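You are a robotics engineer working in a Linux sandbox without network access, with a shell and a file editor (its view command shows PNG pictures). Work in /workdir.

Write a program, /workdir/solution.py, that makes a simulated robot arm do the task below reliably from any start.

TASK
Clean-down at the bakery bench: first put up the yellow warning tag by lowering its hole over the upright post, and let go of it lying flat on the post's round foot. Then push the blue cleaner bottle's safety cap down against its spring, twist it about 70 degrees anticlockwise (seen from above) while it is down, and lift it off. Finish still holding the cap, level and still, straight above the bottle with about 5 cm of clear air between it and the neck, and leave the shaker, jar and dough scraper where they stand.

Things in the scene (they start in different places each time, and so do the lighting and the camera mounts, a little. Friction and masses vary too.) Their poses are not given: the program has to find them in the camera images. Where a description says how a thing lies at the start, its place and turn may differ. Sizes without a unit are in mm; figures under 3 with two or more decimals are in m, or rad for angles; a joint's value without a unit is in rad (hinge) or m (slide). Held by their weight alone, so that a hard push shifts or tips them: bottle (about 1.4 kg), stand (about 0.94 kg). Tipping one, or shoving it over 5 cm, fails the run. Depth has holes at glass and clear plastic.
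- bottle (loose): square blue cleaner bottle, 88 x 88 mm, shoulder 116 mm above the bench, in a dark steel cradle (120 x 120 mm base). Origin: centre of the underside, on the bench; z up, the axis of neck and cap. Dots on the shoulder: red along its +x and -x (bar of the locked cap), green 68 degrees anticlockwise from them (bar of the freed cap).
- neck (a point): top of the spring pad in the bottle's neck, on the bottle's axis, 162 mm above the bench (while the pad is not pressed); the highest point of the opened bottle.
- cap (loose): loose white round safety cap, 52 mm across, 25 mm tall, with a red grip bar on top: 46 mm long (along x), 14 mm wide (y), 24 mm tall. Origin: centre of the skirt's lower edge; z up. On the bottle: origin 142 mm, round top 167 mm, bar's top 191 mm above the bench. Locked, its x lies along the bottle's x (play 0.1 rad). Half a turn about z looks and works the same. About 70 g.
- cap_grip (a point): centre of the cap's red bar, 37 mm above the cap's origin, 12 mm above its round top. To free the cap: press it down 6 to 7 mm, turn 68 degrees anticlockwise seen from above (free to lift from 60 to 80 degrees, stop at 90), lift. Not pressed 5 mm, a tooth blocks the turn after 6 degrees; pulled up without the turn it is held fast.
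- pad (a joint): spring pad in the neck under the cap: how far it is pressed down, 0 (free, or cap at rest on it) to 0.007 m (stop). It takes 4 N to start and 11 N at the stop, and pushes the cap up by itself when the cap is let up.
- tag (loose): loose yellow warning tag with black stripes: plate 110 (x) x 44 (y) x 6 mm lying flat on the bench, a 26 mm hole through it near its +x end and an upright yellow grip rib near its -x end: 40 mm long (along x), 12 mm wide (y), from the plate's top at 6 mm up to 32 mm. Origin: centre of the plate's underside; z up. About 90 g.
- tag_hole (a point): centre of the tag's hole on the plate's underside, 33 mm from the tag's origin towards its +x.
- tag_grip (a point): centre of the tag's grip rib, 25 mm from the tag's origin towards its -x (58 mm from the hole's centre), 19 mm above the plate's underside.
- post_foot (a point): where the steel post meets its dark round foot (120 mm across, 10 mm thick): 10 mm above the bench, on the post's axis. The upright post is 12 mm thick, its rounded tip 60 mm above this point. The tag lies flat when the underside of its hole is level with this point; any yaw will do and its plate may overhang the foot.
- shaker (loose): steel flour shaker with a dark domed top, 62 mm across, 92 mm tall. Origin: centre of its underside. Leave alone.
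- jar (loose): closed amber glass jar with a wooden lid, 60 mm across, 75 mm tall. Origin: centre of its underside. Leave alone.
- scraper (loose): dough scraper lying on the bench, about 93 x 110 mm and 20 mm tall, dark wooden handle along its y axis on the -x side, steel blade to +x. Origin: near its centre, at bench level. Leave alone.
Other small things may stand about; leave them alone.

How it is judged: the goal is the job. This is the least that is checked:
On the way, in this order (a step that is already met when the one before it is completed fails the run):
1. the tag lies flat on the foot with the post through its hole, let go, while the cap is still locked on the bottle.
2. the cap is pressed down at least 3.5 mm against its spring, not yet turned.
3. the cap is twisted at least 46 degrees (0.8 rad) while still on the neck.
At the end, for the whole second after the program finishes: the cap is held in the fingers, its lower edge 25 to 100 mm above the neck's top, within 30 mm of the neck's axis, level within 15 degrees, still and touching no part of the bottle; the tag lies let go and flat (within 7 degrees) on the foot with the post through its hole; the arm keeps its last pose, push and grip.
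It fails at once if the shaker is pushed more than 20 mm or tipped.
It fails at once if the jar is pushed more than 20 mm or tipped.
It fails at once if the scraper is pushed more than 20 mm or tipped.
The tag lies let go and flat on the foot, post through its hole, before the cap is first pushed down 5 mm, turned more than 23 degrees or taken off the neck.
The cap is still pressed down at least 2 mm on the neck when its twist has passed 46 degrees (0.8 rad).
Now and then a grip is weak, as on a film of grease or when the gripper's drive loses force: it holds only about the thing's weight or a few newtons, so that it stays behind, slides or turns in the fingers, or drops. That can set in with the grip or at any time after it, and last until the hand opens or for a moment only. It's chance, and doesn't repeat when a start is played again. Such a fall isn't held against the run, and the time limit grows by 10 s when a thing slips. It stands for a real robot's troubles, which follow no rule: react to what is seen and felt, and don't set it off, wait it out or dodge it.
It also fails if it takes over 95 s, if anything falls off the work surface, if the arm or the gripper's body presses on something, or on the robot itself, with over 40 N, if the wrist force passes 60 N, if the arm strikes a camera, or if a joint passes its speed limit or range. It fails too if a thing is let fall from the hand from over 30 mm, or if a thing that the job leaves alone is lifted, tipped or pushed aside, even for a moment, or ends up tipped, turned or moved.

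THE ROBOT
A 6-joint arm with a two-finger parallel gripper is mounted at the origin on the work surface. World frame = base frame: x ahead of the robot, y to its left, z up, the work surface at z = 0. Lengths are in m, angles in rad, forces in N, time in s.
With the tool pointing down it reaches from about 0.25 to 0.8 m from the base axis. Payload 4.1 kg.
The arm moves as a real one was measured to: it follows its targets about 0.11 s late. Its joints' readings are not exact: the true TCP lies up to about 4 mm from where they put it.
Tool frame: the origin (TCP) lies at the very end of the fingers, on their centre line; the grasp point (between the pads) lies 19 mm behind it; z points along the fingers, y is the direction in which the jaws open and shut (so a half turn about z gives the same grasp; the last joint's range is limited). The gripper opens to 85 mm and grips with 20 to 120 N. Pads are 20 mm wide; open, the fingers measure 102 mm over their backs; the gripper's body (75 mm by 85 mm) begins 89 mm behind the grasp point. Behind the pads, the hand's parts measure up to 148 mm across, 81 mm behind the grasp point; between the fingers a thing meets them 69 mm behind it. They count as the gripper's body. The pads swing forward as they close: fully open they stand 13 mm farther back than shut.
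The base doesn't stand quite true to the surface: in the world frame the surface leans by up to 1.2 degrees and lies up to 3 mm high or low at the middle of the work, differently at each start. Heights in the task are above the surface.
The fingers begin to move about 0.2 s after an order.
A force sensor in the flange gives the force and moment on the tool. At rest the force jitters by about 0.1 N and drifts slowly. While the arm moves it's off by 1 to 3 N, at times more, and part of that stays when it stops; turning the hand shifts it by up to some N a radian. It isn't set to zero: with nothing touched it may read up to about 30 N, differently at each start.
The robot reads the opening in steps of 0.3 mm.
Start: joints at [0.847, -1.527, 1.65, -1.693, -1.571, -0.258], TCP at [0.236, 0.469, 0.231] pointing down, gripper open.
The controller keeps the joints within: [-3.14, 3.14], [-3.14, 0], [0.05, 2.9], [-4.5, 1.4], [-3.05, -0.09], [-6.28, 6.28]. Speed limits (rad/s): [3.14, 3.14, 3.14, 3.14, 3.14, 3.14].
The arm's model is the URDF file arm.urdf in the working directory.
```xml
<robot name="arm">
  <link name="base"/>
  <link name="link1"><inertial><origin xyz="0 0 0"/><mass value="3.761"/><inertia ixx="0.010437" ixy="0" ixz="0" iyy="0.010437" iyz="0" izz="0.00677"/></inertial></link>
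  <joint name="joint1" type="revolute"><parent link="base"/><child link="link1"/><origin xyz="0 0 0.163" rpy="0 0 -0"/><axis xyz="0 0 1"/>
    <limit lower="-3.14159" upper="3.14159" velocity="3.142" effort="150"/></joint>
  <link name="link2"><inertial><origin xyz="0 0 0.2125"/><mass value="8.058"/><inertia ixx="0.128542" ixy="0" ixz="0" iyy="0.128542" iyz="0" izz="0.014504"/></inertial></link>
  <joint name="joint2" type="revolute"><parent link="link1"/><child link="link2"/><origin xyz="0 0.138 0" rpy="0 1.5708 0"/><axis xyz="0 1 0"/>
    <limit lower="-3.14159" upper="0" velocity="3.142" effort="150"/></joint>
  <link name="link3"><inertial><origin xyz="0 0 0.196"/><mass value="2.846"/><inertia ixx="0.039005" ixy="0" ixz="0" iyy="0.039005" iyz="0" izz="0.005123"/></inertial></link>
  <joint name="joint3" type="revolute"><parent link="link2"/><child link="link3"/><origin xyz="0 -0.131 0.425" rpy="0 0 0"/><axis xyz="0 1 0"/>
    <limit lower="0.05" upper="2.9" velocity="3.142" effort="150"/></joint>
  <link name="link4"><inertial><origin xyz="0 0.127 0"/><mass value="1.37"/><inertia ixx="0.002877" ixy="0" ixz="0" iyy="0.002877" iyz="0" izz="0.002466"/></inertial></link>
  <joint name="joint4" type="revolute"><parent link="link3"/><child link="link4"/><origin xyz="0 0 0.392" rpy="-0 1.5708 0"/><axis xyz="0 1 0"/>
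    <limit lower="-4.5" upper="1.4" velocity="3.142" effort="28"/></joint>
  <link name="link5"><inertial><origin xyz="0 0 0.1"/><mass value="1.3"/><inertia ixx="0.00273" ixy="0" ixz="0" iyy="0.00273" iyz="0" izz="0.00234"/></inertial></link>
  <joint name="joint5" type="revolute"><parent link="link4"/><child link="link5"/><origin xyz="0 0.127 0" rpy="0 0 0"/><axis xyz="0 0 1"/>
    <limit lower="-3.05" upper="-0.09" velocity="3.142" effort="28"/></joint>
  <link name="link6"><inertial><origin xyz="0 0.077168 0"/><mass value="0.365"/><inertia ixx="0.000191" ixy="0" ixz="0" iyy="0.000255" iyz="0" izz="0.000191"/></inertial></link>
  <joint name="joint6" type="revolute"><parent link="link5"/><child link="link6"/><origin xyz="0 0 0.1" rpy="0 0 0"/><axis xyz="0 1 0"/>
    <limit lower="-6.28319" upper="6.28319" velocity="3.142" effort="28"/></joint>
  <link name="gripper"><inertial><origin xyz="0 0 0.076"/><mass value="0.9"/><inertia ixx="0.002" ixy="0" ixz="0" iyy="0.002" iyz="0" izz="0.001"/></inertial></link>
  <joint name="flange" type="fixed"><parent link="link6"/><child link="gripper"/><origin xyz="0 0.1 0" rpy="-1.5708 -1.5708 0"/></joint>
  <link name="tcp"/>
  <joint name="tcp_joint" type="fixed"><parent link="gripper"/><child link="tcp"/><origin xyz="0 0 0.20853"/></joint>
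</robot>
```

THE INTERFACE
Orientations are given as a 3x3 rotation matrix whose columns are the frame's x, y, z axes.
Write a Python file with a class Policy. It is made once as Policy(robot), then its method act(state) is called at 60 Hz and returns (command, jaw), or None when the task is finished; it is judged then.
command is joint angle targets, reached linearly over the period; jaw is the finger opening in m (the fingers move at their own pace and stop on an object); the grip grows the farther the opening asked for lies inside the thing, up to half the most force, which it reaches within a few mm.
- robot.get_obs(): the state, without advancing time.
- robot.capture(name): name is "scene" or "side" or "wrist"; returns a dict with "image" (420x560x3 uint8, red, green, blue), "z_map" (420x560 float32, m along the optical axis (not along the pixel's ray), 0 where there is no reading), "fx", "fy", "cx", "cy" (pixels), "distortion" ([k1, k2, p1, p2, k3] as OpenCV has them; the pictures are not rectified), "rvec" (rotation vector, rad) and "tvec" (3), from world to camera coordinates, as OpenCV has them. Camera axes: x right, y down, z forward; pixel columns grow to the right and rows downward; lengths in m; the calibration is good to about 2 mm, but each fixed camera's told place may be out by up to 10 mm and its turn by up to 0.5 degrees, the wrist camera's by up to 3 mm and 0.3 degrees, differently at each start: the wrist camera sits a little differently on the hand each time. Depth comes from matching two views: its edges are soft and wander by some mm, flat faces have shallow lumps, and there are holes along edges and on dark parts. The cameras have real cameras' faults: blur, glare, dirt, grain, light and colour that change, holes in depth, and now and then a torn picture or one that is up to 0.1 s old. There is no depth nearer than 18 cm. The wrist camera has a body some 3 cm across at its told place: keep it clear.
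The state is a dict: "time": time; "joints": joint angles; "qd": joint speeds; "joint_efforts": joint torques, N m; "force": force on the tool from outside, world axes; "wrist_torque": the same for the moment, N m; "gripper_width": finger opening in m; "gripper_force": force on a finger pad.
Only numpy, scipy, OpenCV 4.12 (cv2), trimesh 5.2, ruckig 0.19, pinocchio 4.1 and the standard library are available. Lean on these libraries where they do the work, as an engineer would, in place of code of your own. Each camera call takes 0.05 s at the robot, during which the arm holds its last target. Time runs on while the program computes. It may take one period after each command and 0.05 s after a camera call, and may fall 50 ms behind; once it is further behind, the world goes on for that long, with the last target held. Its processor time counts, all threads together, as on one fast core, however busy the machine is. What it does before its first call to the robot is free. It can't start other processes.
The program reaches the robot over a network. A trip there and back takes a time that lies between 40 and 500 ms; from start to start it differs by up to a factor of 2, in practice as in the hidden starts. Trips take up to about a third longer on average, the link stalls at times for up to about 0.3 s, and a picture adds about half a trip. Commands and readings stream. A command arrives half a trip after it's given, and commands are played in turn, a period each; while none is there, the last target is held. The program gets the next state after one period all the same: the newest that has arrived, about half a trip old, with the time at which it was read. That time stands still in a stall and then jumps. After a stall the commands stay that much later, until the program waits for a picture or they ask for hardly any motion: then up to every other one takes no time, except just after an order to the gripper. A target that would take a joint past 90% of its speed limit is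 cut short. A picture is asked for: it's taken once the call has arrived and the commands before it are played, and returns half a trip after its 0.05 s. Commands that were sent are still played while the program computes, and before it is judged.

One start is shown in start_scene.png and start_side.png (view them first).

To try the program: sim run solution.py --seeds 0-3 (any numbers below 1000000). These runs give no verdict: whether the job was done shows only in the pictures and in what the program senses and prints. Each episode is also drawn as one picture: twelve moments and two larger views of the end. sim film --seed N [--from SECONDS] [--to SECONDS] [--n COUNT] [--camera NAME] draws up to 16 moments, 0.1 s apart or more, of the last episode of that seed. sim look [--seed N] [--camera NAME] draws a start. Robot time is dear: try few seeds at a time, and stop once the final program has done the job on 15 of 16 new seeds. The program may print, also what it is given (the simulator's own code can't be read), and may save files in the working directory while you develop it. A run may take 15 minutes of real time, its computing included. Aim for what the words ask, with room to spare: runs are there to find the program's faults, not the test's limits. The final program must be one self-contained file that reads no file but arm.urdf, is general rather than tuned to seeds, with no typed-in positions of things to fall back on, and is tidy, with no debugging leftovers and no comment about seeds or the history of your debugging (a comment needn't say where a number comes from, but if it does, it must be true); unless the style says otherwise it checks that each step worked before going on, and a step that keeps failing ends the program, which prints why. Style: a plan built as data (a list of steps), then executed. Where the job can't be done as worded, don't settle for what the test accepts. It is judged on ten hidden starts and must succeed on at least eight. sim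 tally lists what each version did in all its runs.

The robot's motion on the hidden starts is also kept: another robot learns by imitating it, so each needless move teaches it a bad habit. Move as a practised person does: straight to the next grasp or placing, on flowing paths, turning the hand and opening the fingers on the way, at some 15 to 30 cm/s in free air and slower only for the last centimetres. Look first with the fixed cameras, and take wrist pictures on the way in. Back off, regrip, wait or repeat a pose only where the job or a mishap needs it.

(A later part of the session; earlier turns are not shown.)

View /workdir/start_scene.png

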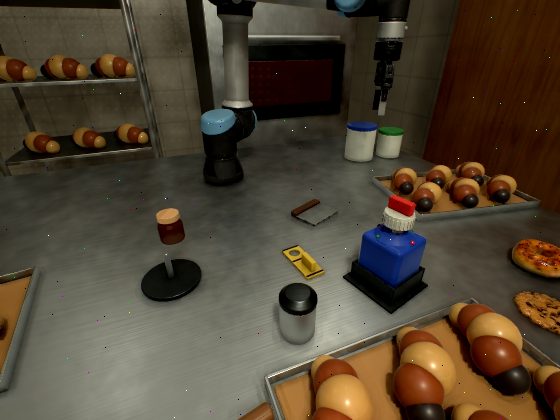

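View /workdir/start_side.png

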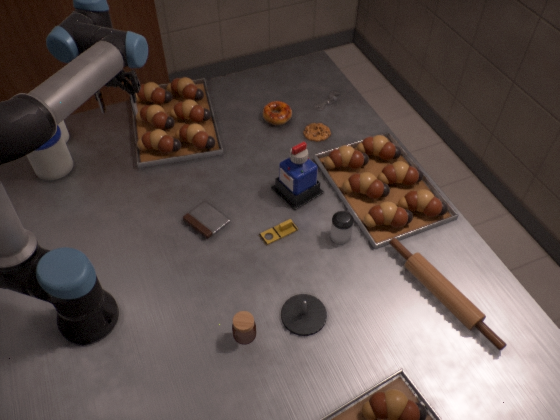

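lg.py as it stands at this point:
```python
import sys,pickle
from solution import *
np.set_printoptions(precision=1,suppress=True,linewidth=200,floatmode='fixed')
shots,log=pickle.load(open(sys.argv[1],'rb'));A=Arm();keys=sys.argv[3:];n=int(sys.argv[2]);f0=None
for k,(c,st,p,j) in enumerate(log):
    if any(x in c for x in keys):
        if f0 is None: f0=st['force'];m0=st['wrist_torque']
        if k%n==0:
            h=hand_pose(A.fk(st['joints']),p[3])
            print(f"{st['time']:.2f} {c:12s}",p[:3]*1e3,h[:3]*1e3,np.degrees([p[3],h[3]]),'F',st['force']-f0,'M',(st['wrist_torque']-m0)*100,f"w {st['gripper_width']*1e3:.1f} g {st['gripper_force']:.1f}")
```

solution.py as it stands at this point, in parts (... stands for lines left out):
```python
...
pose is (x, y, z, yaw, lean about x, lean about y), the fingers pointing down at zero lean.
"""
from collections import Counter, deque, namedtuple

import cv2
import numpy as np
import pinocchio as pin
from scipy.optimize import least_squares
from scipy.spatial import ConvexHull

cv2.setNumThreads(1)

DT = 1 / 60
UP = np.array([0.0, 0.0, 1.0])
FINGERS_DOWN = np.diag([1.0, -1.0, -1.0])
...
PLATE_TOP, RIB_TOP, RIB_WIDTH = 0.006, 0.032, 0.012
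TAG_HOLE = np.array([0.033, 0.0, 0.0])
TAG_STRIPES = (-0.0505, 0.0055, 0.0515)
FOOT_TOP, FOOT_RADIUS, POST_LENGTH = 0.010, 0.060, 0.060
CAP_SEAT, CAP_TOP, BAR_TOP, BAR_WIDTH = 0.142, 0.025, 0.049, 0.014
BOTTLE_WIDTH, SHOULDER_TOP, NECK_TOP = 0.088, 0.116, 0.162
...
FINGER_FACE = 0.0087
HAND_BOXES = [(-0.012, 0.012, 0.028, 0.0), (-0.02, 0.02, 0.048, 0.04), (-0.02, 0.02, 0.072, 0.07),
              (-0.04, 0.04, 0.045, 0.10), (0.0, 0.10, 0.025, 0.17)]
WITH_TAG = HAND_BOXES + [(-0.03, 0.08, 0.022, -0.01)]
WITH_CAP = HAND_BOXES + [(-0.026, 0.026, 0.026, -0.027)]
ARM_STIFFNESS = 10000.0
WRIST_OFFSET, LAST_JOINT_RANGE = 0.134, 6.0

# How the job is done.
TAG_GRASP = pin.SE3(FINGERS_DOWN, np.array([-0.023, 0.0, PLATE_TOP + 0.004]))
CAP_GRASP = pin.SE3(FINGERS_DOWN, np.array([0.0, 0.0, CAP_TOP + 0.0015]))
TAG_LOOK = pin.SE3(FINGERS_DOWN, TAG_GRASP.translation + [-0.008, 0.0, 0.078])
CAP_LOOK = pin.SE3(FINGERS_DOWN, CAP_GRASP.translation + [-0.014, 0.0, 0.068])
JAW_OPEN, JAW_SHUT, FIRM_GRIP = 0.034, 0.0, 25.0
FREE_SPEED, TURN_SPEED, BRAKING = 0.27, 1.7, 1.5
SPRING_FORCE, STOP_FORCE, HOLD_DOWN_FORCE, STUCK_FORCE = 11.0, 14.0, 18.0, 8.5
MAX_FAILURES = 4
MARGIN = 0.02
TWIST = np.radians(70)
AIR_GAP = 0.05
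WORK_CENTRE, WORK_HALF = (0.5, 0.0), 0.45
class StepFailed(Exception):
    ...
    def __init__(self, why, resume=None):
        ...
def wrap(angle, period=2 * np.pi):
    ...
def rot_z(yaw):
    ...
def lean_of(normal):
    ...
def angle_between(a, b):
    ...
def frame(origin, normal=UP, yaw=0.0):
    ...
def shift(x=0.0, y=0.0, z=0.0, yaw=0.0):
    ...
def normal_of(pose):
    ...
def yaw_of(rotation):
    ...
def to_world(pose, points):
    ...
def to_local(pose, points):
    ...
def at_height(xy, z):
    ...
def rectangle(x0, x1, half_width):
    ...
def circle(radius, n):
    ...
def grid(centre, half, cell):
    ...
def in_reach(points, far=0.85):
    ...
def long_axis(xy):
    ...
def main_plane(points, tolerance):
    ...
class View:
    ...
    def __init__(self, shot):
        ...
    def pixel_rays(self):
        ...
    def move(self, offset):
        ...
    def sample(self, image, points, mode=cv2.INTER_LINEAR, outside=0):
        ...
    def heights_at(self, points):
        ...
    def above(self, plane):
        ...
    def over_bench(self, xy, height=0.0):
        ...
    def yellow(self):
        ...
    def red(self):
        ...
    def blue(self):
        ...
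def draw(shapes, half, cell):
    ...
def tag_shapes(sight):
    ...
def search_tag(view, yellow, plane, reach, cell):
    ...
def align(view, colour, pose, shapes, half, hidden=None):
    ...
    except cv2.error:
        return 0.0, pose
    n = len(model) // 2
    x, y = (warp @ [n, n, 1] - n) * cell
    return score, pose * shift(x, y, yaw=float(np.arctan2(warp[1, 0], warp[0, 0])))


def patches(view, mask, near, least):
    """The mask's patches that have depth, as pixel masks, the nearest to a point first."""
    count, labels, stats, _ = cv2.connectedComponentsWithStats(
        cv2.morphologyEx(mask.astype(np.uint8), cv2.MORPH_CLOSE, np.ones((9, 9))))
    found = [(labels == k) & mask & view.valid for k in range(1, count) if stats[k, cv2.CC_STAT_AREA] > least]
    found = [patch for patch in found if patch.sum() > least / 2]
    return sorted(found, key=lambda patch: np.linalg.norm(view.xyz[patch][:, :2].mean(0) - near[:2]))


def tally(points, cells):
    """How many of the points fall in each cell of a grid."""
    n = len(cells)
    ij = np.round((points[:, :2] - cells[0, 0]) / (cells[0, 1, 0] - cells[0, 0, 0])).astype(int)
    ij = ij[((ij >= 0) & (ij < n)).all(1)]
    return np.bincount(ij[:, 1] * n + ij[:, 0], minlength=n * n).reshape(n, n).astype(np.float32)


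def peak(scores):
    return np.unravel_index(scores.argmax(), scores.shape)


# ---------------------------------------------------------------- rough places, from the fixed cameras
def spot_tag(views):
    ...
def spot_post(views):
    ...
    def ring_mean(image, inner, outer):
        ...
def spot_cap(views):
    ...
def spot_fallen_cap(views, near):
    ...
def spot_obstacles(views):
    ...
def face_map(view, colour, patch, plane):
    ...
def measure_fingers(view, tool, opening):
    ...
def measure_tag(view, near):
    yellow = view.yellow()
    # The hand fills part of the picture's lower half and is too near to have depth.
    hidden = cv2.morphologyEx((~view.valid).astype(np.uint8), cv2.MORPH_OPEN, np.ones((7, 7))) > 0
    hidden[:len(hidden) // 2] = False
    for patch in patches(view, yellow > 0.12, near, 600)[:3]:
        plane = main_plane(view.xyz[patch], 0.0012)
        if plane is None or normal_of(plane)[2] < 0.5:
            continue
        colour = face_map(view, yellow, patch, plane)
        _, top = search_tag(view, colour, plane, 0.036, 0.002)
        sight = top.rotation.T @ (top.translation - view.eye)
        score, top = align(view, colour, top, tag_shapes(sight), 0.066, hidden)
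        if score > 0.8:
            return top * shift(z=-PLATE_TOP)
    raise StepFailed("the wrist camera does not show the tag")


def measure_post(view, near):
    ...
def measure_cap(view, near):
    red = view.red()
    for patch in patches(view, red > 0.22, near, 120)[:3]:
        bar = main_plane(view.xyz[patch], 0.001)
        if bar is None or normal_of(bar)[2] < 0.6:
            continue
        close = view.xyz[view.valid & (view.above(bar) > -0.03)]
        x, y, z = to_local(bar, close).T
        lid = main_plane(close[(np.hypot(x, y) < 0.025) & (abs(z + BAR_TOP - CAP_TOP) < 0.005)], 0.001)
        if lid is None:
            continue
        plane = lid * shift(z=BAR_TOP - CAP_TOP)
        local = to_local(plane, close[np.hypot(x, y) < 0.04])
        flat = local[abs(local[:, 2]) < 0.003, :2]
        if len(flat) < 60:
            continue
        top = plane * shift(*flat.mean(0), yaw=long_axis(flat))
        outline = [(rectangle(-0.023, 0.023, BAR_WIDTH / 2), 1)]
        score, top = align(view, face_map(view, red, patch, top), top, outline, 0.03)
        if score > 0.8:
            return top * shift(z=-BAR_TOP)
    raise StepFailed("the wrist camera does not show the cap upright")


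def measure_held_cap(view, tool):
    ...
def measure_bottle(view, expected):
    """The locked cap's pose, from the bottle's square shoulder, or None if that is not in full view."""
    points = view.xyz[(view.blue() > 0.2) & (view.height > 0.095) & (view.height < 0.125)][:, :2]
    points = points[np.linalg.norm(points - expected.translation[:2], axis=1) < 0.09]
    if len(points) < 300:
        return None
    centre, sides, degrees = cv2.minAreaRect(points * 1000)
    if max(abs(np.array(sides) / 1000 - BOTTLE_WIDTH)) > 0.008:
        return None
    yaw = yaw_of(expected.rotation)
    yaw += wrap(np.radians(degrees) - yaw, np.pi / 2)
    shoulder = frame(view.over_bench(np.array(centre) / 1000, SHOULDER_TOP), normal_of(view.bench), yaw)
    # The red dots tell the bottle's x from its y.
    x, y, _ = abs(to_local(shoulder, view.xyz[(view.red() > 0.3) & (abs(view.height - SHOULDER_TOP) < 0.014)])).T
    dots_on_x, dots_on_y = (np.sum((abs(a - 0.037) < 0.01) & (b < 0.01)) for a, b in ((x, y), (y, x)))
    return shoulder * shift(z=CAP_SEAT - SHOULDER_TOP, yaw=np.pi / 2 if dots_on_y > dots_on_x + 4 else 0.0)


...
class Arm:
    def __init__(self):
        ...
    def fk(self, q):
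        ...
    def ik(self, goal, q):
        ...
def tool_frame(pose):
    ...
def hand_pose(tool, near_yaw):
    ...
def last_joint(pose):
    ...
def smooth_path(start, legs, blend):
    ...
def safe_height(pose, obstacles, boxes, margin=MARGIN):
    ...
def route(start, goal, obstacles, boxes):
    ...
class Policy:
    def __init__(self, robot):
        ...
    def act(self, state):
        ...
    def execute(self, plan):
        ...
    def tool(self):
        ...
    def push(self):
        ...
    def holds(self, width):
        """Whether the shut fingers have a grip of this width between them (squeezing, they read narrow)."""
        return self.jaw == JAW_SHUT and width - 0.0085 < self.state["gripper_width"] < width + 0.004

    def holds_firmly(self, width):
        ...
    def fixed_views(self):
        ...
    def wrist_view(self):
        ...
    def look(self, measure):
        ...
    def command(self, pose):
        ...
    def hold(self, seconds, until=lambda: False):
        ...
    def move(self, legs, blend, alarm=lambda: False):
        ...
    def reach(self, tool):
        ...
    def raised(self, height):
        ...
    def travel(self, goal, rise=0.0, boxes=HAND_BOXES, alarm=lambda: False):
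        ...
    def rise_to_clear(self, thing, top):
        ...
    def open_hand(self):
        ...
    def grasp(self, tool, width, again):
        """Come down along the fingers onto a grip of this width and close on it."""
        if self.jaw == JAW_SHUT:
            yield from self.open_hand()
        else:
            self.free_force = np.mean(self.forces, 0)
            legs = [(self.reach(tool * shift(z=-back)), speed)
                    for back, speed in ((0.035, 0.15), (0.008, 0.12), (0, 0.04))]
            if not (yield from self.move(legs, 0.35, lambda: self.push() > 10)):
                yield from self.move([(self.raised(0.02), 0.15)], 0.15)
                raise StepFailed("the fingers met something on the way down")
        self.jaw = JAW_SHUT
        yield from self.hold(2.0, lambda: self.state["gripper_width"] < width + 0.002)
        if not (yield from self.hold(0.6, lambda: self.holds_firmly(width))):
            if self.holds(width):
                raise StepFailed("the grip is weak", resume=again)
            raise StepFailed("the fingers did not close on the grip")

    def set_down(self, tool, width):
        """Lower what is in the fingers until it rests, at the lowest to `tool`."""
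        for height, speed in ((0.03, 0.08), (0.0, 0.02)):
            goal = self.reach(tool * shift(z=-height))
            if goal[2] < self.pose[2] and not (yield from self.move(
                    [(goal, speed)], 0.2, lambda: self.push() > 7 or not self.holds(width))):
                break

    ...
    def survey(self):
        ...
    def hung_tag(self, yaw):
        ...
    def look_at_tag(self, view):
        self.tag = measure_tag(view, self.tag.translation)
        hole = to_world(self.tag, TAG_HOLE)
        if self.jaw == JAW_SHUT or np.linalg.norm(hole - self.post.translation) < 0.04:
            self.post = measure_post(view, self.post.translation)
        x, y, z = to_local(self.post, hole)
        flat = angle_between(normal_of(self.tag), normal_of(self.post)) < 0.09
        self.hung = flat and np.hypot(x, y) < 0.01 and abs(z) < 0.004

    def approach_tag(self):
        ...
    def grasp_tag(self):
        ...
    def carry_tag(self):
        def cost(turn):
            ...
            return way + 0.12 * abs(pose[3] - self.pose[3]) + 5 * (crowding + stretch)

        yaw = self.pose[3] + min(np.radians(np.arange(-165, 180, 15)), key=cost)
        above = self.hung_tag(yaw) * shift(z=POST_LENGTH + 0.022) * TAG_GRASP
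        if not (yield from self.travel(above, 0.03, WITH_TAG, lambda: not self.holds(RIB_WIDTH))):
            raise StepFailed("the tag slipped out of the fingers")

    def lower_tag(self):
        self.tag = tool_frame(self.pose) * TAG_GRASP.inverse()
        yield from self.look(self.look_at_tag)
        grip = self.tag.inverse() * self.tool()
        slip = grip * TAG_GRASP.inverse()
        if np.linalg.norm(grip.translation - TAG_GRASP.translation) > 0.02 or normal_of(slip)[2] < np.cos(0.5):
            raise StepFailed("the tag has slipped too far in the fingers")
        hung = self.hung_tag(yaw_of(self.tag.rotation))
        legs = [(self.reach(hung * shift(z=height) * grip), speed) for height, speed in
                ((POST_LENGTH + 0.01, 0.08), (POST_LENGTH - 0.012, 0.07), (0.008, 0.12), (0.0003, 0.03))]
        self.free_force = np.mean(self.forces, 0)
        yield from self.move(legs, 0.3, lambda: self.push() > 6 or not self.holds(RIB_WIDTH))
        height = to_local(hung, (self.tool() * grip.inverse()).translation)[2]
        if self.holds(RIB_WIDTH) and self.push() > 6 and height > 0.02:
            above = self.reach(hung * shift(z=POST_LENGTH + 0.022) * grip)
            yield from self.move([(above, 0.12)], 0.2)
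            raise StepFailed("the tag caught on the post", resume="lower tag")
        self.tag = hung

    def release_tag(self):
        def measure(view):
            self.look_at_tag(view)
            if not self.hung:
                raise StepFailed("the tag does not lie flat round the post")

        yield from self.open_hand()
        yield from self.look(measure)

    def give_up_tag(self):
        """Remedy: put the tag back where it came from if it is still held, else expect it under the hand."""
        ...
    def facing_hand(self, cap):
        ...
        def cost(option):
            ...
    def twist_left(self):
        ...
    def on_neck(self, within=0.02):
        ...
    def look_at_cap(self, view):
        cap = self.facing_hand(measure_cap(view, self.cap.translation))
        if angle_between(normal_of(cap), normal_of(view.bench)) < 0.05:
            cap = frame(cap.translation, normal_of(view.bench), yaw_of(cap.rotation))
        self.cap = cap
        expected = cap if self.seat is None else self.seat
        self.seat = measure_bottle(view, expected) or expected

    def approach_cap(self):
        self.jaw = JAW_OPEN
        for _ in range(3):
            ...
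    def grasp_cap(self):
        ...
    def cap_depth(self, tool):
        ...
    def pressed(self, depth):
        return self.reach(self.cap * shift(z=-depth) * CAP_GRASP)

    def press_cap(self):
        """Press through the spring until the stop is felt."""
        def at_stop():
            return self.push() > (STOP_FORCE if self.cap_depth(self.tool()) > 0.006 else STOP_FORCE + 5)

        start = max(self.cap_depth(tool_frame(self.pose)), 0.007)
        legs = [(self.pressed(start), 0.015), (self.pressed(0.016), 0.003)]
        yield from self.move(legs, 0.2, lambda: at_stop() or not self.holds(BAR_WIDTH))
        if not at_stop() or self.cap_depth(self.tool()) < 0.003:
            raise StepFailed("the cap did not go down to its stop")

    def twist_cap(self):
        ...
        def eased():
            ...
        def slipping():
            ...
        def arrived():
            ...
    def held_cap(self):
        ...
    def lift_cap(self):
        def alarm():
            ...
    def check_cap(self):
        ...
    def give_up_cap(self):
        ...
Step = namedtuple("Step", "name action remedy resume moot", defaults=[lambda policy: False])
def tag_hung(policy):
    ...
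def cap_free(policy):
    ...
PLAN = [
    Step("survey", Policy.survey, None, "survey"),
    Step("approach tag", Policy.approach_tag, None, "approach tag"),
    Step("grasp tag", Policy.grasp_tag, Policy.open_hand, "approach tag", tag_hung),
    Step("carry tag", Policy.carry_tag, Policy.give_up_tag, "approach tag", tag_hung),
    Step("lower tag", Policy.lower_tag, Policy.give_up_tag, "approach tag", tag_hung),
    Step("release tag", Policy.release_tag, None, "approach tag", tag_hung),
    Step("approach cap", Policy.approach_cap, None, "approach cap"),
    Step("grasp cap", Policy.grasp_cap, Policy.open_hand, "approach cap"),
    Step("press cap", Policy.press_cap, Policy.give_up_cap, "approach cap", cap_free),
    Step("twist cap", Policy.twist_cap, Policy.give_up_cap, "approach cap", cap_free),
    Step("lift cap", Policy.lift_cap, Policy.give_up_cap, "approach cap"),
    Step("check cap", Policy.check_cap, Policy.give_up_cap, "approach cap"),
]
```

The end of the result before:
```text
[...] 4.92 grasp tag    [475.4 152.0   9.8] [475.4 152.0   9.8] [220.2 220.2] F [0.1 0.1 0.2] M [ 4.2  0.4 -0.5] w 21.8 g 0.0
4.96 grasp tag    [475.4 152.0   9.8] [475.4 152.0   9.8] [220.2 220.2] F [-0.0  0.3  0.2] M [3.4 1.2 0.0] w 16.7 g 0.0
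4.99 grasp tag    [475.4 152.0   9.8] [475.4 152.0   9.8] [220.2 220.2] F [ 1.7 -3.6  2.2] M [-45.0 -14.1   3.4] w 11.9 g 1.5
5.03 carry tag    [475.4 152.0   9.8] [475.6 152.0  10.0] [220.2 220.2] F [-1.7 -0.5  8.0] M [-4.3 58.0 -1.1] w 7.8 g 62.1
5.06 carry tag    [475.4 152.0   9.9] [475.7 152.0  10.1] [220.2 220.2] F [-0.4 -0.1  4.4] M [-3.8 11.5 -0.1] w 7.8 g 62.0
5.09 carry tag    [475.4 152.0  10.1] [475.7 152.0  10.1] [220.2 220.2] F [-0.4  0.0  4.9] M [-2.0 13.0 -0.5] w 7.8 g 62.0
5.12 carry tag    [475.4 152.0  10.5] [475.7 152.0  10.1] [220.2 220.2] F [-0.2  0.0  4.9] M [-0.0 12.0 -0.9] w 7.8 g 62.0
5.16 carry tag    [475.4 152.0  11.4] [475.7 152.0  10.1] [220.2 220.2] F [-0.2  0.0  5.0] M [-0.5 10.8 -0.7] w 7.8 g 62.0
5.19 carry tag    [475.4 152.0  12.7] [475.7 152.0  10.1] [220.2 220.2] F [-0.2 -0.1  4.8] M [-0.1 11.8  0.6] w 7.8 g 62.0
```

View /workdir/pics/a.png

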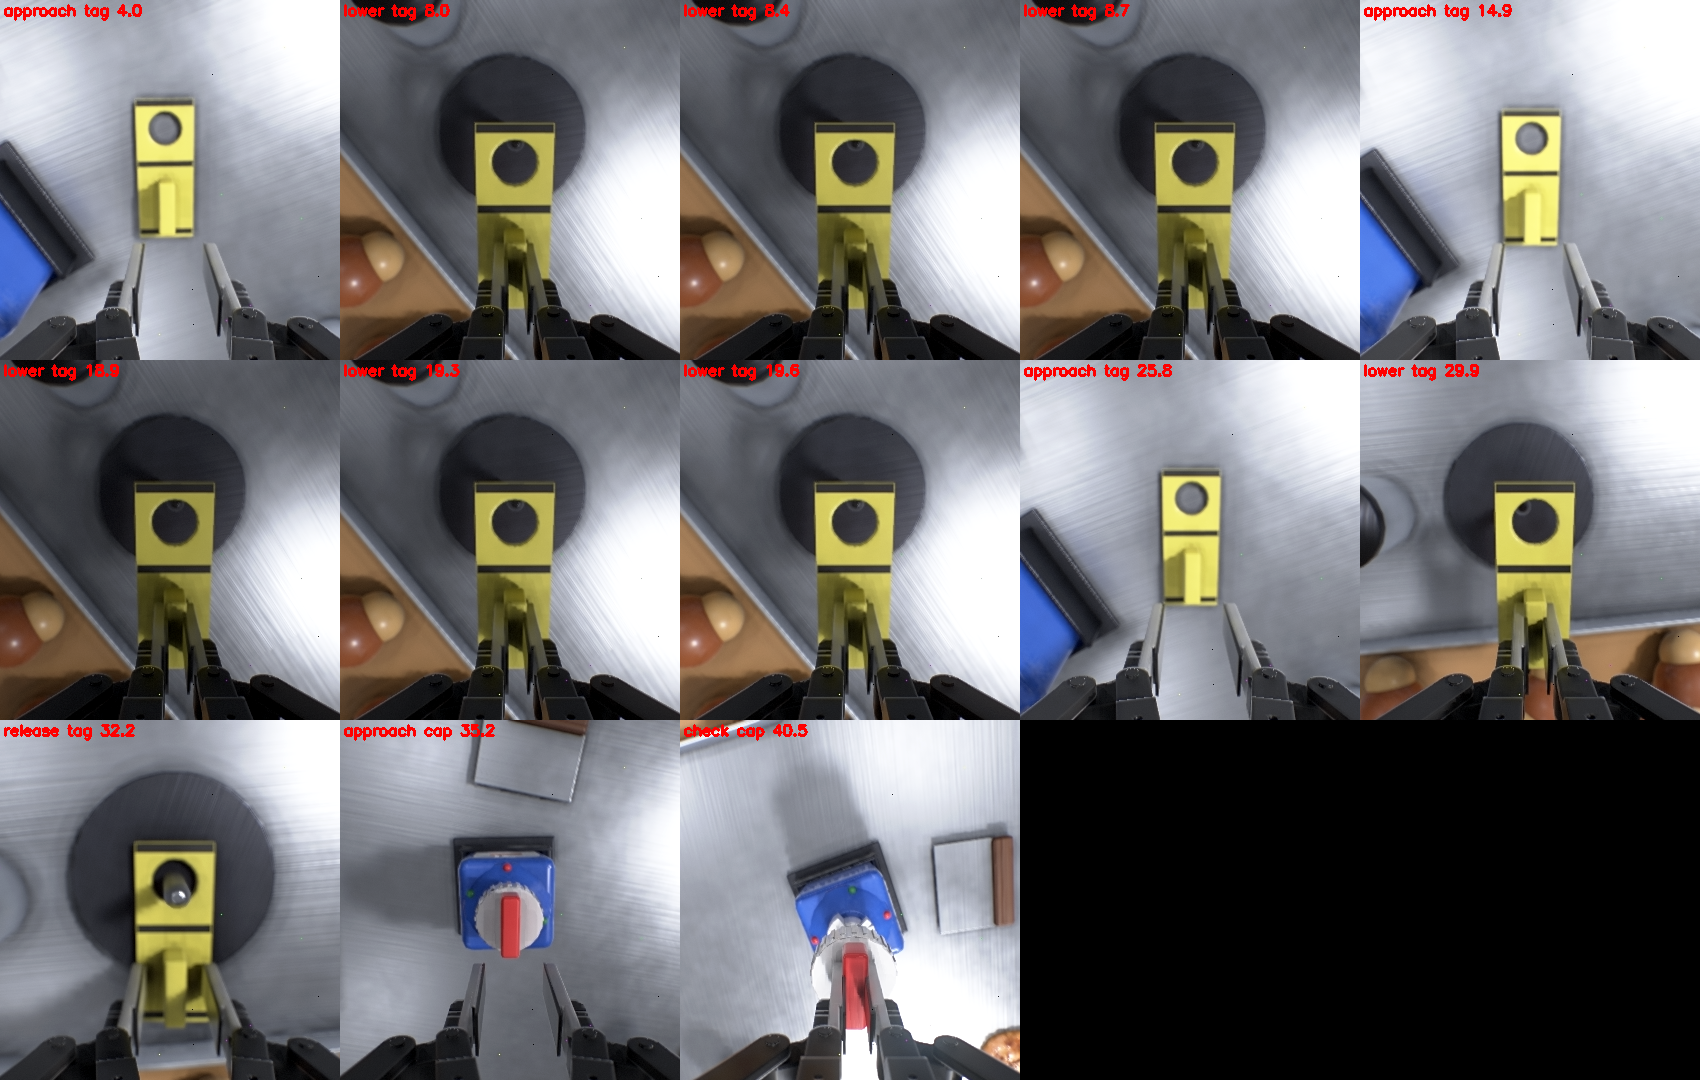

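```bash
cd /workdir; python3 lg.py old/*17246.pkl 3 lower | head -24; python3 lg.py runs/*19915.pkl 3 press twist | sed -n 10,42p;  python3 lg.py runs/*19924.pkl 3 lower release | tail -18
```

```text
11.14 lower tag    [557.5 300.7 102.0] [556.3 294.0 101.6] [204.4 204.5] F [0.6 0.4 0.1] M [-1.8 -1.5 -2.0] w 7.8 g 61.5
11.19 lower tag    [557.5 300.7 102.0] [556.8 297.4 101.8] [204.4 204.5] F [ 0.4 -0.4  0.6] M [-4.6 -0.3 -0.3] w 7.8 g 61.5
11.62 lower tag    [557.4 300.7 101.9] [557.4 300.7 101.9] [204.4 204.4] F [ 0.6 -0.8  0.3] M [-16.7   1.4  -0.4] w 7.8 g 61.5
11.68 lower tag    [557.2 300.9 101.5] [557.4 300.7 101.9] [204.4 204.4] F [ 0.6 -0.8  0.3] M [-16.6   1.8  -0.5] w 7.8 g 61.5
11.72 lower tag    [556.6 301.3 100.1] [557.4 300.7 101.9] [204.4 204.4] F [ 0.4 -0.8  0.3] M [-16.9   1.5  -0.1] w 7.8 g 61.5
11.78 lower tag    [555.5 302.1  97.6] [557.4 300.7 101.9] [204.4 204.4] F [ 0.5 -0.9  0.6] M [-18.1   3.6  -0.2] w 11.6 g 7.3
11.82 lower tag    [554.2 303.1  94.5] [557.4 300.7 101.9] [204.4 204.4] F [ 0.3 -0.9  0.6] M [-17.5   4.2   0.1] w 11.6 g 6.9
11.88 lower tag    [553.1 303.9  91.0] [557.4 300.6 101.9] [204.4 204.4] F [ 0.7 -0.8  0.4] M [-17.8   1.5  -1.1] w 7.2 g 65.7
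11.93 lower tag    [552.5 304.3  87.5] [557.4 300.7 101.7] [204.4 204.4] F [ 0.3 -0.7  0.5] M [-18.8  -1.5  -1.1] w 7.2 g 65.7
11.97 lower tag    [552.3 304.4  84.0] [557.1 301.0 100.9] [204.4 204.4] F [ 0.7 -1.2  1.1] M [-21.1  -1.2  -0.9] w 7.2 g 65.8
12.03 lower tag    [552.3 304.3  80.5] [556.3 301.5  99.3] [204.4 204.4] F [ 0.6 -1.4  1.0] M [-19.2  -1.9  -0.7] w 7.2 g 65.8
12.07 lower tag    [552.4 304.3  77.0] [555.3 302.3  96.8] [204.4 204.4] F [ 0.8 -0.6  1.6] M [-16.1   1.8  -1.5] w 7.2 g 65.8
12.12 lower tag    [552.4 304.2  73.4] [554.2 303.1  93.8] [204.4 204.4] F [ 1.1 -0.4  0.8] M [-11.8   4.7  -1.4] w 7.2 g 65.8
12.18 lower tag    [552.5 304.1  69.3] [553.2 303.8  90.5] [204.4 204.4] F [ 0.6 -0.3  0.2] M [-10.5   7.3  -1.0] w 7.2 g 65.8
12.22 lower tag    [552.5 304.0  64.5] [552.6 304.2  87.1] [204.4 204.4] F [ 0.3 -0.2  0.3] M [-10.7   6.9  -1.8] w 7.2 g 65.8
12.28 lower tag    [552.6 303.9  58.9] [552.4 304.3  83.6] [204.4 204.4] F [ 0.3 -0.9  0.7] M [-11.6   5.5  -0.9] w 7.2 g 65.8
12.32 lower tag    [552.7 303.8  53.0] [552.3 304.3  80.1] [204.4 204.4] F [ 0.2 -0.7  0.7] M [-12.7   4.2  -1.9] w 7.2 g 65.8
12.38 lower tag    [552.8 303.7  47.0] [552.4 304.3  76.5] [204.4 204.4] F [ 0.4 -0.4  0.8] M [-11.7   4.2  -0.4] w 7.2 g 65.8
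12.43 lower tag    [552.8 303.6  41.1] [552.5 304.2  72.7] [204.4 204.4] F [ 0.6 -0.5  0.8] M [-13.1   3.6  -0.9] w 7.2 g 65.8
12.47 lower tag    [552.9 303.5  35.5] [552.6 304.1  68.4] [204.4 204.4] F [ 0.6 -0.2  0.2] M [-13.7   3.2  -0.7] w 7.2 g 65.8
12.53 lower tag    [553.0 303.4  31.0] [552.6 304.0  63.5] [204.4 204.4] F [-0.1 -0.7  0.0] M [-14.1   4.4  -0.6] w 7.2 g 65.8
12.57 lower tag    [553.0 303.3  27.8] [552.7 303.9  58.0] [204.4 204.4] F [ 0.1 -0.4  0.5] M [-13.2   4.2  -1.6] w 7.2 g 65.8
12.62 lower tag    [553.0 303.3  25.8] [552.7 303.8  52.2] [204.4 204.4] F [ 0.7 -0.3  0.7] M [-12.0   4.3  -0.4] w 7.2 g 65.8
12.68 lower tag    [553.1 303.2  24.2] [552.8 303.7  46.3] [204.4 204.4] F [ 0.5 -0.9  0.1] M [-13.4   4.7  -0.9] w 7.2 g 65.8
15.47 press cap    [425.2 277.3 163.1] [425.3 277.3 168.4] [190.3 190.3] F [-0.5  0.2  0.8] M [ 2.3 10.8  0.7] w 10.2 g 61.4
15.53 press cap    [425.2 277.3 162.4] [425.3 277.3 168.4] [190.3 190.3] F [-0.9  0.3  0.5] M [ 1.5 11.4 -0.6] w 10.2 g 61.4
15.57 press cap    [425.2 277.3 162.0] [425.3 277.3 168.4] [190.3 190.3] F [-0.8  0.2  0.8] M [ 1.1 15.8 -0.4] w 10.2 g 61.4
15.62 press cap    [425.2 277.3 161.8] [425.4 277.3 168.1] [190.3 190.3] F [-0.6  0.3  1.1] M [ 1.7 13.2  0.9] w 10.2 g 61.4
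15.68 press cap    [425.2 277.3 161.6] [425.4 277.3 167.6] [190.3 190.3] F [-1.1  0.1  1.6] M [ 0.6 18.2  0.4] w 10.2 g 61.5
15.72 press cap    [425.2 277.3 161.5] [425.4 277.3 167.0] [190.3 190.3] F [-1.1  0.3  2.3] M [-2.1 21.6  0.7] w 10.2 g 61.6
15.78 press cap    [425.2 277.3 161.3] [425.4 277.3 166.3] [190.3 190.3] F [-1.3 -0.0  3.3] M [-4.0 29.6  1.2] w 10.2 g 61.6
15.82 press cap    [425.2 277.3 161.2] [425.4 277.3 165.6] [190.3 190.3] F [-1.4  0.2  3.7] M [-7.2 37.1 -0.5] w 10.2 g 61.7
15.88 press cap    [425.2 277.3 161.0] [425.4 277.3 164.9] [190.3 190.3] F [-1.9 -0.1  4.8] M [-11.1  46.4   0.7] w 10.2 g 61.8
15.93 press cap    [425.2 277.3 160.9] [425.4 277.3 164.2] [190.3 190.3] F [-2.5  0.1  5.2] M [-12.8  52.9  -0.0] w 10.2 g 61.9
15.97 press cap    [425.1 277.3 160.7] [425.4 277.3 163.5] [190.3 190.3] F [-2.2 -0.2  5.5] M [-14.8  58.3   0.5] w 10.2 g 61.9
16.02 press cap    [425.1 277.3 160.6] [425.4 277.3 163.0] [190.3 190.3] F [-2.6 -0.5  5.9] M [-16.4  63.4   1.0] w 10.2 g 62.0
16.07 press cap    [425.1 277.3 160.4] [425.4 277.4 162.7] [190.3 190.3] F [-2.0 -0.6  6.6] M [-12.0  53.6   1.8] w 10.2 g 62.0
16.12 press cap    [425.1 277.3 160.3] [425.4 277.4 162.5] [190.3 190.3] F [-2.3 -0.4  6.8] M [-13.4  55.9   0.3] w 10.2 g 62.1
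16.18 press cap    [425.1 277.3 160.1] [425.4 277.4 162.3] [190.3 190.3] F [-2.5 -0.4  7.0] M [-13.5  57.8   0.7] w 10.2 g 62.1
16.23 press cap    [425.1 277.3 160.0] [425.5 277.4 162.2] [190.3 190.3] F [-2.9 -0.5  9.5] M [-20.2  77.0   0.7] w 10.2 g 62.4
16.27 press cap    [425.1 277.3 159.8] [425.5 277.4 162.2] [190.3 190.3] F [-3.4 -0.5 11.0] M [-24.8  89.8   0.5] w 10.2 g 62.5
16.32 twist cap    [425.1 277.3 159.8] [425.6 277.4 162.1] [190.3 190.3] F [-3.8 -0.8 12.5] M [-29.0 103.8  -0.1] w 10.2 g 62.7
16.38 twist cap    [425.1 277.3 159.8] [425.6 277.4 162.1] [190.5 190.3] F [-4.5 -1.0 14.5] M [-34.3 116.6   0.2] w 10.2 g 62.9
16.43 twist cap    [425.1 277.3 159.9] [425.7 277.5 162.1] [191.2 190.3] F [-4.6 -1.2 16.2] M [-39.4 129.3  -0.2] w 10.2 g 63.0
16.48 twist cap    [425.1 277.3 160.0] [425.7 277.5 162.0] [192.9 190.3] F [-5.2 -1.2 18.1] M [-45.6 142.9  -0.1] w 10.2 g 63.2
16.52 twist cap    [425.1 277.3 160.1] [425.8 277.5 162.0] [195.7 190.3] F [-5.5 -1.3 19.7] M [-50.2 157.0  -0.2] w 10.2 g 63.4
16.57 twist cap    [425.1 277.3 160.2] [425.8 277.5 162.0] [199.5 190.3] F [-6.2 -1.7 21.6] M [-55.4 170.1   1.9] w 10.2 g 63.6
16.62 twist cap    [425.1 277.3 160.3] [425.9 277.5 162.0] [204.1 190.3] F [-6.7 -1.8 23.7] M [-62.3 184.4   0.4] w 10.2 g 63.8
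16.68 twist cap    [425.1 277.3 160.3] [425.9 277.6 162.0] [208.9 190.3] F [-7.2 -2.0 25.2] M [-67.5 197.4   1.8] w 10.2 g 63.9
16.73 twist cap    [425.1 277.3 160.3] [426.0 277.6 161.9] [213.8 190.3] F [-7.5 -2.1 26.3] M [-72.3 210.4   0.3] w 10.2 g 64.1
16.77 twist cap    [425.1 277.3 160.3] [426.0 277.6 161.9] [218.7 190.3] F [-7.6 -2.3 26.6] M [-76.1 218.2  -2.9] w 10.2 g 64.1
16.82 twist cap    [425.1 277.3 160.3] [426.0 277.6 161.9] [223.5 190.5] F [-5.5 -1.5 24.9] M [-54.5 165.6  -4.2] w 10.2 g 64.0
16.88 twist cap    [425.1 277.3 160.3] [426.1 277.6 162.0] [228.4 191.3] F [-3.3 -0.4 22.5] M [-26.0  94.3  -5.4] w 10.2 g 63.7
16.93 twist cap    [425.1 277.3 160.3] [426.2 277.7 162.0] [233.3 192.8] F [-1.3  1.3 20.0] M [ 1.6 33.2 -6.6] w 10.2 g 63.5
16.98 twist cap    [425.1 277.3 160.3] [426.3 277.7 162.0] [238.1 195.2] F [-1.2  1.5 19.5] M [14.8 23.3 -5.3] w 10.2 g 63.3
17.02 twist cap    [425.1 277.3 160.3] [426.2 277.7 162.0] [243.0 198.6] F [-1.6  0.4 18.2] M [20.4 19.7 -4.0] w 10.2 g 63.2
17.07 twist cap    [425.1 277.3 160.3] [426.2 277.7 162.0] [247.8 202.7] F [-0.9  1.3 17.6] M [23.0  7.0 -0.1] w 10.2 g 63.2
31.07 lower tag    [729.5 106.2  23.2] [729.7 106.6  46.1] [175.5 175.5] F [-2.4 -1.6  0.3] M [-26.7  55.4  46.6] w 8.2 g 61.6
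31.12 lower tag    [729.5 106.1  21.6] [729.6 106.5  40.2] [175.5 175.5] F [-2.4 -1.1  0.8] M [-27.4  54.7  46.3] w 8.2 g 61.6
31.17 lower tag    [729.5 106.1  20.2] [729.5 106.4  34.7] [175.5 175.5] F [-2.8 -1.6  0.1] M [-27.1  54.0  45.8] w 8.2 g 61.6
31.22 lower tag    [729.4 106.1  19.1] [729.4 106.3  30.0] [175.5 175.5] F [-3.6 -0.6  0.1] M [-28.6  55.1  45.2] w 8.2 g 61.6
31.27 lower tag    [729.4 106.1  18.5] [729.3 106.2  26.4] [175.5 175.5] F [-3.9 -1.0 -0.8] M [-28.6  54.9  46.8] w 8.2 g 61.6
31.32 lower tag    [729.4 106.0  18.2] [729.3 106.2  23.9] [175.5 175.5] F [-3.0 -1.3  0.2] M [-27.3  53.8  46.0] w 8.2 g 61.6
31.37 lower tag    [729.4 106.0  18.2] [729.3 106.1  22.0] [175.5 175.5] F [-2.8 -1.5 -0.3] M [-27.5  53.8  44.8] w 8.2 g 61.6
31.42 release tag  [729.4 106.0  18.2] [729.3 106.1  20.5] [175.5 175.5] F [-2.4 -1.5  0.2] M [-26.6  53.2  44.9] w 8.2 g 61.6
31.47 release tag  [729.4 106.0  18.2] [729.3 106.1  19.4] [175.5 175.5] F [-2.7 -1.6  0.1] M [-27.6  53.9  45.7] w 8.2 g 61.6
31.52 release tag  [729.4 106.0  18.2] [729.3 106.1  18.6] [175.5 175.5] F [-2.8 -1.1  0.0] M [-28.0  54.0  46.1] w 8.2 g 61.6
31.57 release tag  [729.4 106.0  18.2] [729.3 106.0  18.2] [175.5 175.5] F [-2.8 -1.1  0.1] M [-26.6  54.2  45.7] w 8.2 g 61.6
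31.62 release tag  [729.4 106.0  18.2] [729.3 106.0  18.1] [175.5 175.5] F [-2.8 -1.0  0.0] M [-28.1  54.2  45.9] w 8.2 g 61.6
31.67 release tag  [729.4 106.0  18.2] [729.4 106.0  18.1] [175.5 175.5] F [-3.0 -1.0 -0.1] M [-27.6  53.9  46.2] w 8.2 g 61.6
31.72 release tag  [729.4 106.0  18.2] [729.4 106.0  18.1] [175.5 175.5] F [-2.9 -1.0  0.1] M [-27.6  53.2  46.1] w 8.2 g 61.6
31.77 release tag  [729.4 106.0  18.2] [729.4 106.0  18.1] [175.5 175.5] F [-2.8 -0.8  0.1] M [-27.6  54.6  45.0] w 10.6 g 23.9
31.82 release tag  [729.4 106.0  18.2] [729.4 106.0  18.1] [175.5 175.5] F [-3.0 -0.8  1.1] M [-27.4  55.8  45.8] w 17.7 g 0.0
31.87 release tag  [729.4 106.0  18.2] [729.4 106.0  18.1] [175.5 175.5] F [-2.9 -1.1  1.1] M [-28.0  54.7  46.6] w 25.2 g 0.0
31.92 release tag  [729.4 106.0  18.2] [729.4 106.0  18.2] [175.5 175.5] F [-2.8 -0.9  0.7] M [-27.9  55.1  46.2] w 32.7 g 0.0
```

```bash
cd /workdir; python3 lg.py old/*15140.pkl 12 carry | tail -3; python3 lg.py old/*16234.pkl 12 twist | sed -n 3,6p
python3 - <<'E'
s=open('solution.py').read()
def rep(a,b):
    global s
    assert s.count(a)==1,(s.count(a),a)
    s=s.replace(a,b)
i=s.index('def patches');j=s.index('def tally')
s=s[:i]+'''def patches(view, mask, near, least):
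    """The mask's pixels split into bodies that hang together in space, the nearest to a point first."""
    mask = cv2.morphologyEx((mask & view.valid).astype(np.uint8), cv2.MORPH_OPEN, np.ones((2, 2))) > 0
    mask &= view.valid & (view.depth < 0.6) & (view.height > 0.002)
    points = view.xyz[mask]
    if len(points) < least:
        return []
    voxels = tuple(((points - points.min(0)) / 0.007).astype(int).T)
    filled = np.zeros(np.max(voxels, 1) + 1, bool)
    filled[voxels] = True
    labels = np.zeros(mask.shape, int)
    labels[mask] = ndimage.label(filled, np.ones((3, 3, 3)))[0][voxels]
    found = [labels == k for k in np.flatnonzero(np.bincount(labels[mask]) >= least)]
    return sorted(found, key=lambda patch: np.linalg.norm(view.xyz[patch].mean(0) - near))


'''+s[j:]
rep('from scipy.optimize','from scipy import ndimage\nfrom scipy.optimize')
rep('yellow > 0.12, near, 600)[:3]','yellow > 0.12, near, 500)[:3]')
rep('red > 0.22, near, 120)[:3]','red > 0.22, near + BAR_TOP * UP, 100)[:3]')
rep('view.red() > 0.3) & (abs(view.height - SHOULDER','view.red() > 0.2) & (abs(view.height - SHOULDER')
rep('''        self.seat = measure_bottle(view, expected) or expected
''','''        seat = measure_bottle(view, expected) or expected
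        untouched = self.seat is None
        askew = abs(wrap(yaw_of(seat.rotation) - yaw_of(cap.rotation), np.pi)) > 0.15
        self.seat = cap if untouched and askew else seat
''')
rep('JAW_OPEN, JAW_SHUT, FIRM_GRIP = 0.034, 0.0, 25.0','JAW_OPEN, JAW_SHUT, LIGHT_SQUEEZE = 0.034, 0.0, 0.0015\nFIRM_GRIP, FAILING_GRIP = 25.0, 11.0')
rep('return self.jaw == JAW_SHUT and width','return self.jaw < JAW_OPEN and width')
rep('''        if self.jaw == JAW_SHUT:
            yield from self.open_hand()''','''        if self.jaw < JAW_OPEN:
            yield from self.open_hand()''')
rep('if self.jaw == JAW_SHUT or np','if self.jaw < JAW_OPEN or np')
rep('self.hung = flat and','self.hung = self.jaw == JAW_OPEN and flat and')
rep('''        for height, speed in ((0.03, 0.08), (0.0, 0.02)):
            goal = self.reach(tool * shift(z=-height))
            if goal[2] < self.pose[2] and not (yield from self.move(
                    [(goal, speed)], 0.2, lambda: self.push() > 7 or not self.holds(width))):
                break
''','''        self.ease_grip(width)
        legs = [(self.reach(tool * shift(z=-height)), speed) for height, speed in ((0.045, 0.08), (0.0, 0.025))]
        legs = [(pose, speed) for pose, speed in legs if pose[2] < self.pose[2]]
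        yield from self.move(legs, 0.2, lambda: self.push() > 6 or not self.holds(width))
''')
rep('''    def set_down(''','''    def ease_grip(self, width):
        """Grip lightly, so that a thing that lands early gives in the fingers instead of being crushed down."""
        self.jaw = width - LIGHT_SQUEEZE

    def set_down(''')
i=s.index('        hung = self.hung_tag(yaw_of(self.tag.rotation))');j=s.index('    def release_tag')
s=s[:i]+'''
        hung = self.hung_tag(yaw_of(self.tag.rotation))
        x, y, z = to_local(self.post, to_world(self.tag, TAG_HOLE))
        aligned_at = z if z < POST_LENGTH and np.hypot(x, y) < 0.009 else POST_LENGTH + 0.01
        stages = ((aligned_at, 0.08), (POST_LENGTH - 0.012, 0.07), (0.01, 0.12), (0.0003, 0.03))
        legs = [(self.reach(hung * shift(z=height) * grip), speed) for height, speed in stages if height <= aligned_at]
        was_gripping = self.state["gripper_force"] > FAILING_GRIP

        def faltered():
            return was_gripping and self.state["gripper_force"] < FAILING_GRIP

        self.free_force = np.mean(self.forces, 0)
        self.ease_grip(RIB_WIDTH)
        done = yield from self.move(legs, 0.3, lambda: self.push() > 6 or faltered() or not self.holds(RIB_WIDTH))
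        height = to_local(hung, (self.tool() * grip.inverse()).translation)[2]
        if not done and height > 0.012:
            if self.push() > 4:
                yield from self.move([(self.raised(0.03), 0.12)], 0.2)
                raise StepFailed("the tag caught on something", resume="lower tag")
            raise StepFailed("the grip faltered", resume="lower tag")
        self.tag = hung

'''+s[j:]
rep('''    def lower_tag(self):
        self.tag = tool_frame(self.pose) * TAG_GRASP.inverse()
''','''    def lower_tag(self):
        if not self.holds(RIB_WIDTH):
            raise StepFailed("the tag slipped out of the fingers")
        self.tag = tool_frame(self.pose) * TAG_GRASP.inverse()
''')
rep('self.cap_depth(tool_frame(self.pose)), 0.007)','self.cap_depth(tool_frame(self.pose)), 0.0073)')
rep('(self.pressed(0.016), 0.003)','(self.pressed(0.016), 0.0024)')
open('solution.py','w').write(s)
E
mv runs/* old/; python3 reg.py old/* | cut -c1-210;  python3 - <<'E'
import pickle,glob
for f in sorted(glob.glob('old/*')):
  sh,log=pickle.load(open(f,'rb'))
  d=[(l[0],round(l[1]['time'],1)) for l in log if l[3]==0 and l[0] in('carry tag','lower tag','press cap','twist cap','lift cap') and l[1]['gripper_force']<25]
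  if d: print(f,len(d),d[0],d[-1])
E
```

```text
6.88 carry tag    [ 639.0 -201.4  101.1] [ 588.5 -139.4   90.8] [135.2 135.2] F [  3.9  -0.4 -13.9] M [-36.0 -94.2  -0.8] w 11.6 g 4.3
7.08 carry tag    [ 663.8 -231.7  101.8] [ 621.8 -180.1   99.7] [135.2 135.2] F [  2.1  -2.2 -15.2] M [-37.4 -93.6  -0.9] w 11.6 g 4.3
7.28 carry tag    [ 669.0 -238.1  102.0] [ 652.7 -218.2  101.4] [135.2 135.2] F [  4.0  -2.9 -15.4] M [ -49.5 -102.3   -0.7] w 11.6 g 4.3
15.39 twist cap    [ 601.1 -132.1  159.3] [ 601.9 -132.2  161.0] [215.0 192.7] F [3.1 0.9 2.6] M [ 25.2 -74.3 -10.8] w 10.2 g 63.3
15.59 twist cap    [ 601.1 -132.1  159.3] [ 601.9 -132.0  161.1] [234.5 207.6] F [3.2 1.3 2.2] M [ 44.8 -44.0 -28.9] w 10.2 g 63.1
15.79 twist cap    [ 601.1 -132.1  159.3] [ 601.6 -132.2  160.4] [244.2 226.9] F [ 4.4 -0.2 -6.1] M [-27.4 -63.3 -46.7] w 14.0 g 7.3
15.99 twist cap    [ 601.1 -132.0  162.6] [ 601.6 -132.2  160.3] [244.2 242.0] F [ 4.3  0.1 -6.5] M [-27.5 -28.4 -61.8] w 14.0 g 7.3
_7246 tag [-0.7  4.4] -3 post [-2.3  3. ] hole [ 0.6 -0.9 -0. ] cap [-3.2 -1.7] 0 cap-b (array([ 0.2, -1.6, -0.4]), 3) 0 Fz lift/twist [-2.4 17.4] [0.99, 0.99, 0.98, 0.97]
_7245 tag [-5.4  3. ] 2 post [-8.8 -0.5] hole [-0.3 -0.9  0. ] cap [-5.2  1. ] 2 cap-b (array([ 1.6, -1.2, -0.3]), 0) 0 Fz lift/twist [-2.2 20.3] [0.99, 0.98, 0.98, 0.96]
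_8890 tag [-6.5 -0.8] 2 post [-6.  -3.6] hole [-0.5 -0.2 -0.1] cap [-3.3 -4.2] 4 cap-b (array([-0.6, -0.5,  0.6]), 0) 0 Fz lift/twist [-1.9 13.7] [0.99, 0.98, 0.98, 0.97]
_8896 tag [-7.8  2.8] -4 post [-8.9 -1.2] hole [-0.9 -0.7 -0.1] cap [-0.1  0.1] 0 cap-b None Fz lift/twist [-3.2 15.6] [0.99, 0.98, 0.98, 0.98]
_8891 tag [6.2 3.7] 3 post [2.  1.7] hole [ 0.3 -0.2  0.1] cap [ 1.1 -2.6] 10 cap-b (array([ 1.3, -1.3, -0.7]), 0) 0 Fz lift/twist [-2.1 13.6] [0.99, 0.98, 0.98, 0.97]
_8894 tag [-5.5  4.2] 5 post [-1.6  3.4] hole [ 0.1 -0.6 -0.1] cap [-5.7  4.6] -5 cap-b (array([ 1.6, -1. , -0.1]), 1) 0 Fz lift/twist [-1.9 -0.8] [0.99, 0.98, 0.98, 0.98]
_9993 tag [ 0.4 -5. ] 4 post [-0.1 -7.7] hole [ 0.4 -0.4 -0. ] cap [-3.7 -3.1] 1 cap-b (array([ 0.6, -2. , -0.3]), -1) 0 Fz lift/twist [-3. 14.] [0.99, 0.98, 0.97, 0.98]
_9990 tag [-4.1 -2.5] 2 post [-7.3  1.5] hole [-0.3 -0.4 -0.1] cap [-6.1 -0.3] -5 cap-b (array([ 1. , -1. ,  0.3]), -3) 0 Fz lift/twist [-2.3 -1.3] [0.98, 0.98, 0.99, 0.98]
14043 tag [-4.2  3.5] 3 post [-4.1  2.1] hole [ 0.  -0.4  0. ] cap [ 0.  -0.8] -3 cap-b (array([ 1.9, -1.1, -0.5]), 0) 0 Fz lift/twist [-1.6 14.4] [0.99, 0.98, 0.98, 0.97]
15140 tag [-1.4  4.5] 5 post [-3.9  4.2] hole [-0.2  0.7 -0. ] cap [1.8 0.3] 6 cap-b (array([-0.1, -0.3, -0. ]), 3) 0 Fz lift/twist [-2.5 15. ] [0.99, 0.99, 0.98, 0.97]
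16234 tag [4.2 1.1] 1 post [ 1.7 -2.8] hole [-4.3  2.1 -0.2] cap [ 4.7 -3. ] 3 cap-b (array([ 0.8, -1.5, -0.2]), 0) 0 Fz lift/twist [-2.  -1.8] [0.99, 0.99, 0.98, 0.97]
17246 tag [-4.3  3.4] 3 post [-4.3  2. ] hole [ 0.1 -0.6 -0. ] cap [ 0.  -0.8] -3 cap-b (array([ 0.4, -1. , -0.4]), 0) 0 Fz lift/twist [-2.6 13.8] [0.99, 0.98, 0.98, 0.97]
18387 tag [-2.4 -4.5] 4 post [-3.3 -6.2] hole [-0.1 -0.  -0.1] cap [-1.6 -8. ] -4 cap-b (array([ 1.6, -1.3,  0.1]), 1) 0 Fz lift/twist [-2.  14.3] [0.99, 0.98, 0.98, 0.98]
18383 tag [-8.2 -3.3] 3 post [-7.9 -3.5] hole [-0.3 -0.3 -0. ] cap [ -5.9 -11.3] 14 cap-b (array([ 0.8, -1.4,  0.2]), 1) 0 Fz lift/twist [-2.8 15.4] [0.99, 0.98, 0.97, 0.96]
18385 tag [-1.1  7.5] -5 post [-0.2  6.8] hole [-0.3 -0.2 -0. ] cap [-4.   7.8] -3 cap-b (array([-0.8, -1.2, -0.2]), 1) -90 Fz lift/twist [-3.  14.6] [0.98, 0.97, 0.97, 0.98]
18388 tag [-3.7  0.9] 3 post [-3.2 -1. ] hole [-0.4 -0.5 -0.1] cap [-8.6  2.7] -4 cap-b (array([ 1.4, -0.5,  0.4]), -2) 0 Fz lift/twist [-2.2 13.8] [0.99, 0.98, 0.98, 0.97]
19915 tag [-4.8  2.4] 0 post [-3.3  2.1] hole [-1.1  0.2  0. ] cap [-5.7 -2.8] 2 cap-b (array([ 2.4, -1. , -0.1]), 1) 0 Fz lift/twist [-1.8 16. ] [0.98, 0.98, 0.98, 0.98]
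19918 tag [-1.   5.8] 1 post [-2.7  4.6] hole [-0.5 -0.7 -0.1] cap [-0.3  5.5] 1 cap-b (array([ 2.2, -1.3,  0.8]), 2) 0 Fz lift/twist [-2.  15.6] [0.98, 0.98, 0.98, 0.97]
19921 tag [-1.8 -1.7] 1 post [ 2.1 -1.3] hole [-0.7  0.  -0.1] cap [-5.1 -4.1] -1 cap-b (array([ 1. , -0.8, -0.3]), 2) 0 Fz lift/twist [-1.5 15.8] [0.98, 0.98, 0.97, 0.96]
19924 tag [-9.4 -2. ] 1 post [-5.3 -7. ] hole [-0.4  0.3 -0. ] cap [-4.9 -4.2] 0 cap-b (array([ 2. , -1.4,  0. ]), -1) 0 Fz lift/twist [-2.  16.6] [0.98, 0.99, 0.98, 0.96]
old/1799217464_14043.pkl 27 ('carry tag', 6.7) ('lift cap', 23.8)
old/1799217511_15140.pkl 147 ('carry tag', 6.3) ('lower tag', 9.1)
old/1799217556_16234.pkl 48 ('lower tag', 8.8) ('twist cap', 16.3)
old/1799217674_17246.pkl 69 ('carry tag', 5.6) ('lift cap', 27.6)
```

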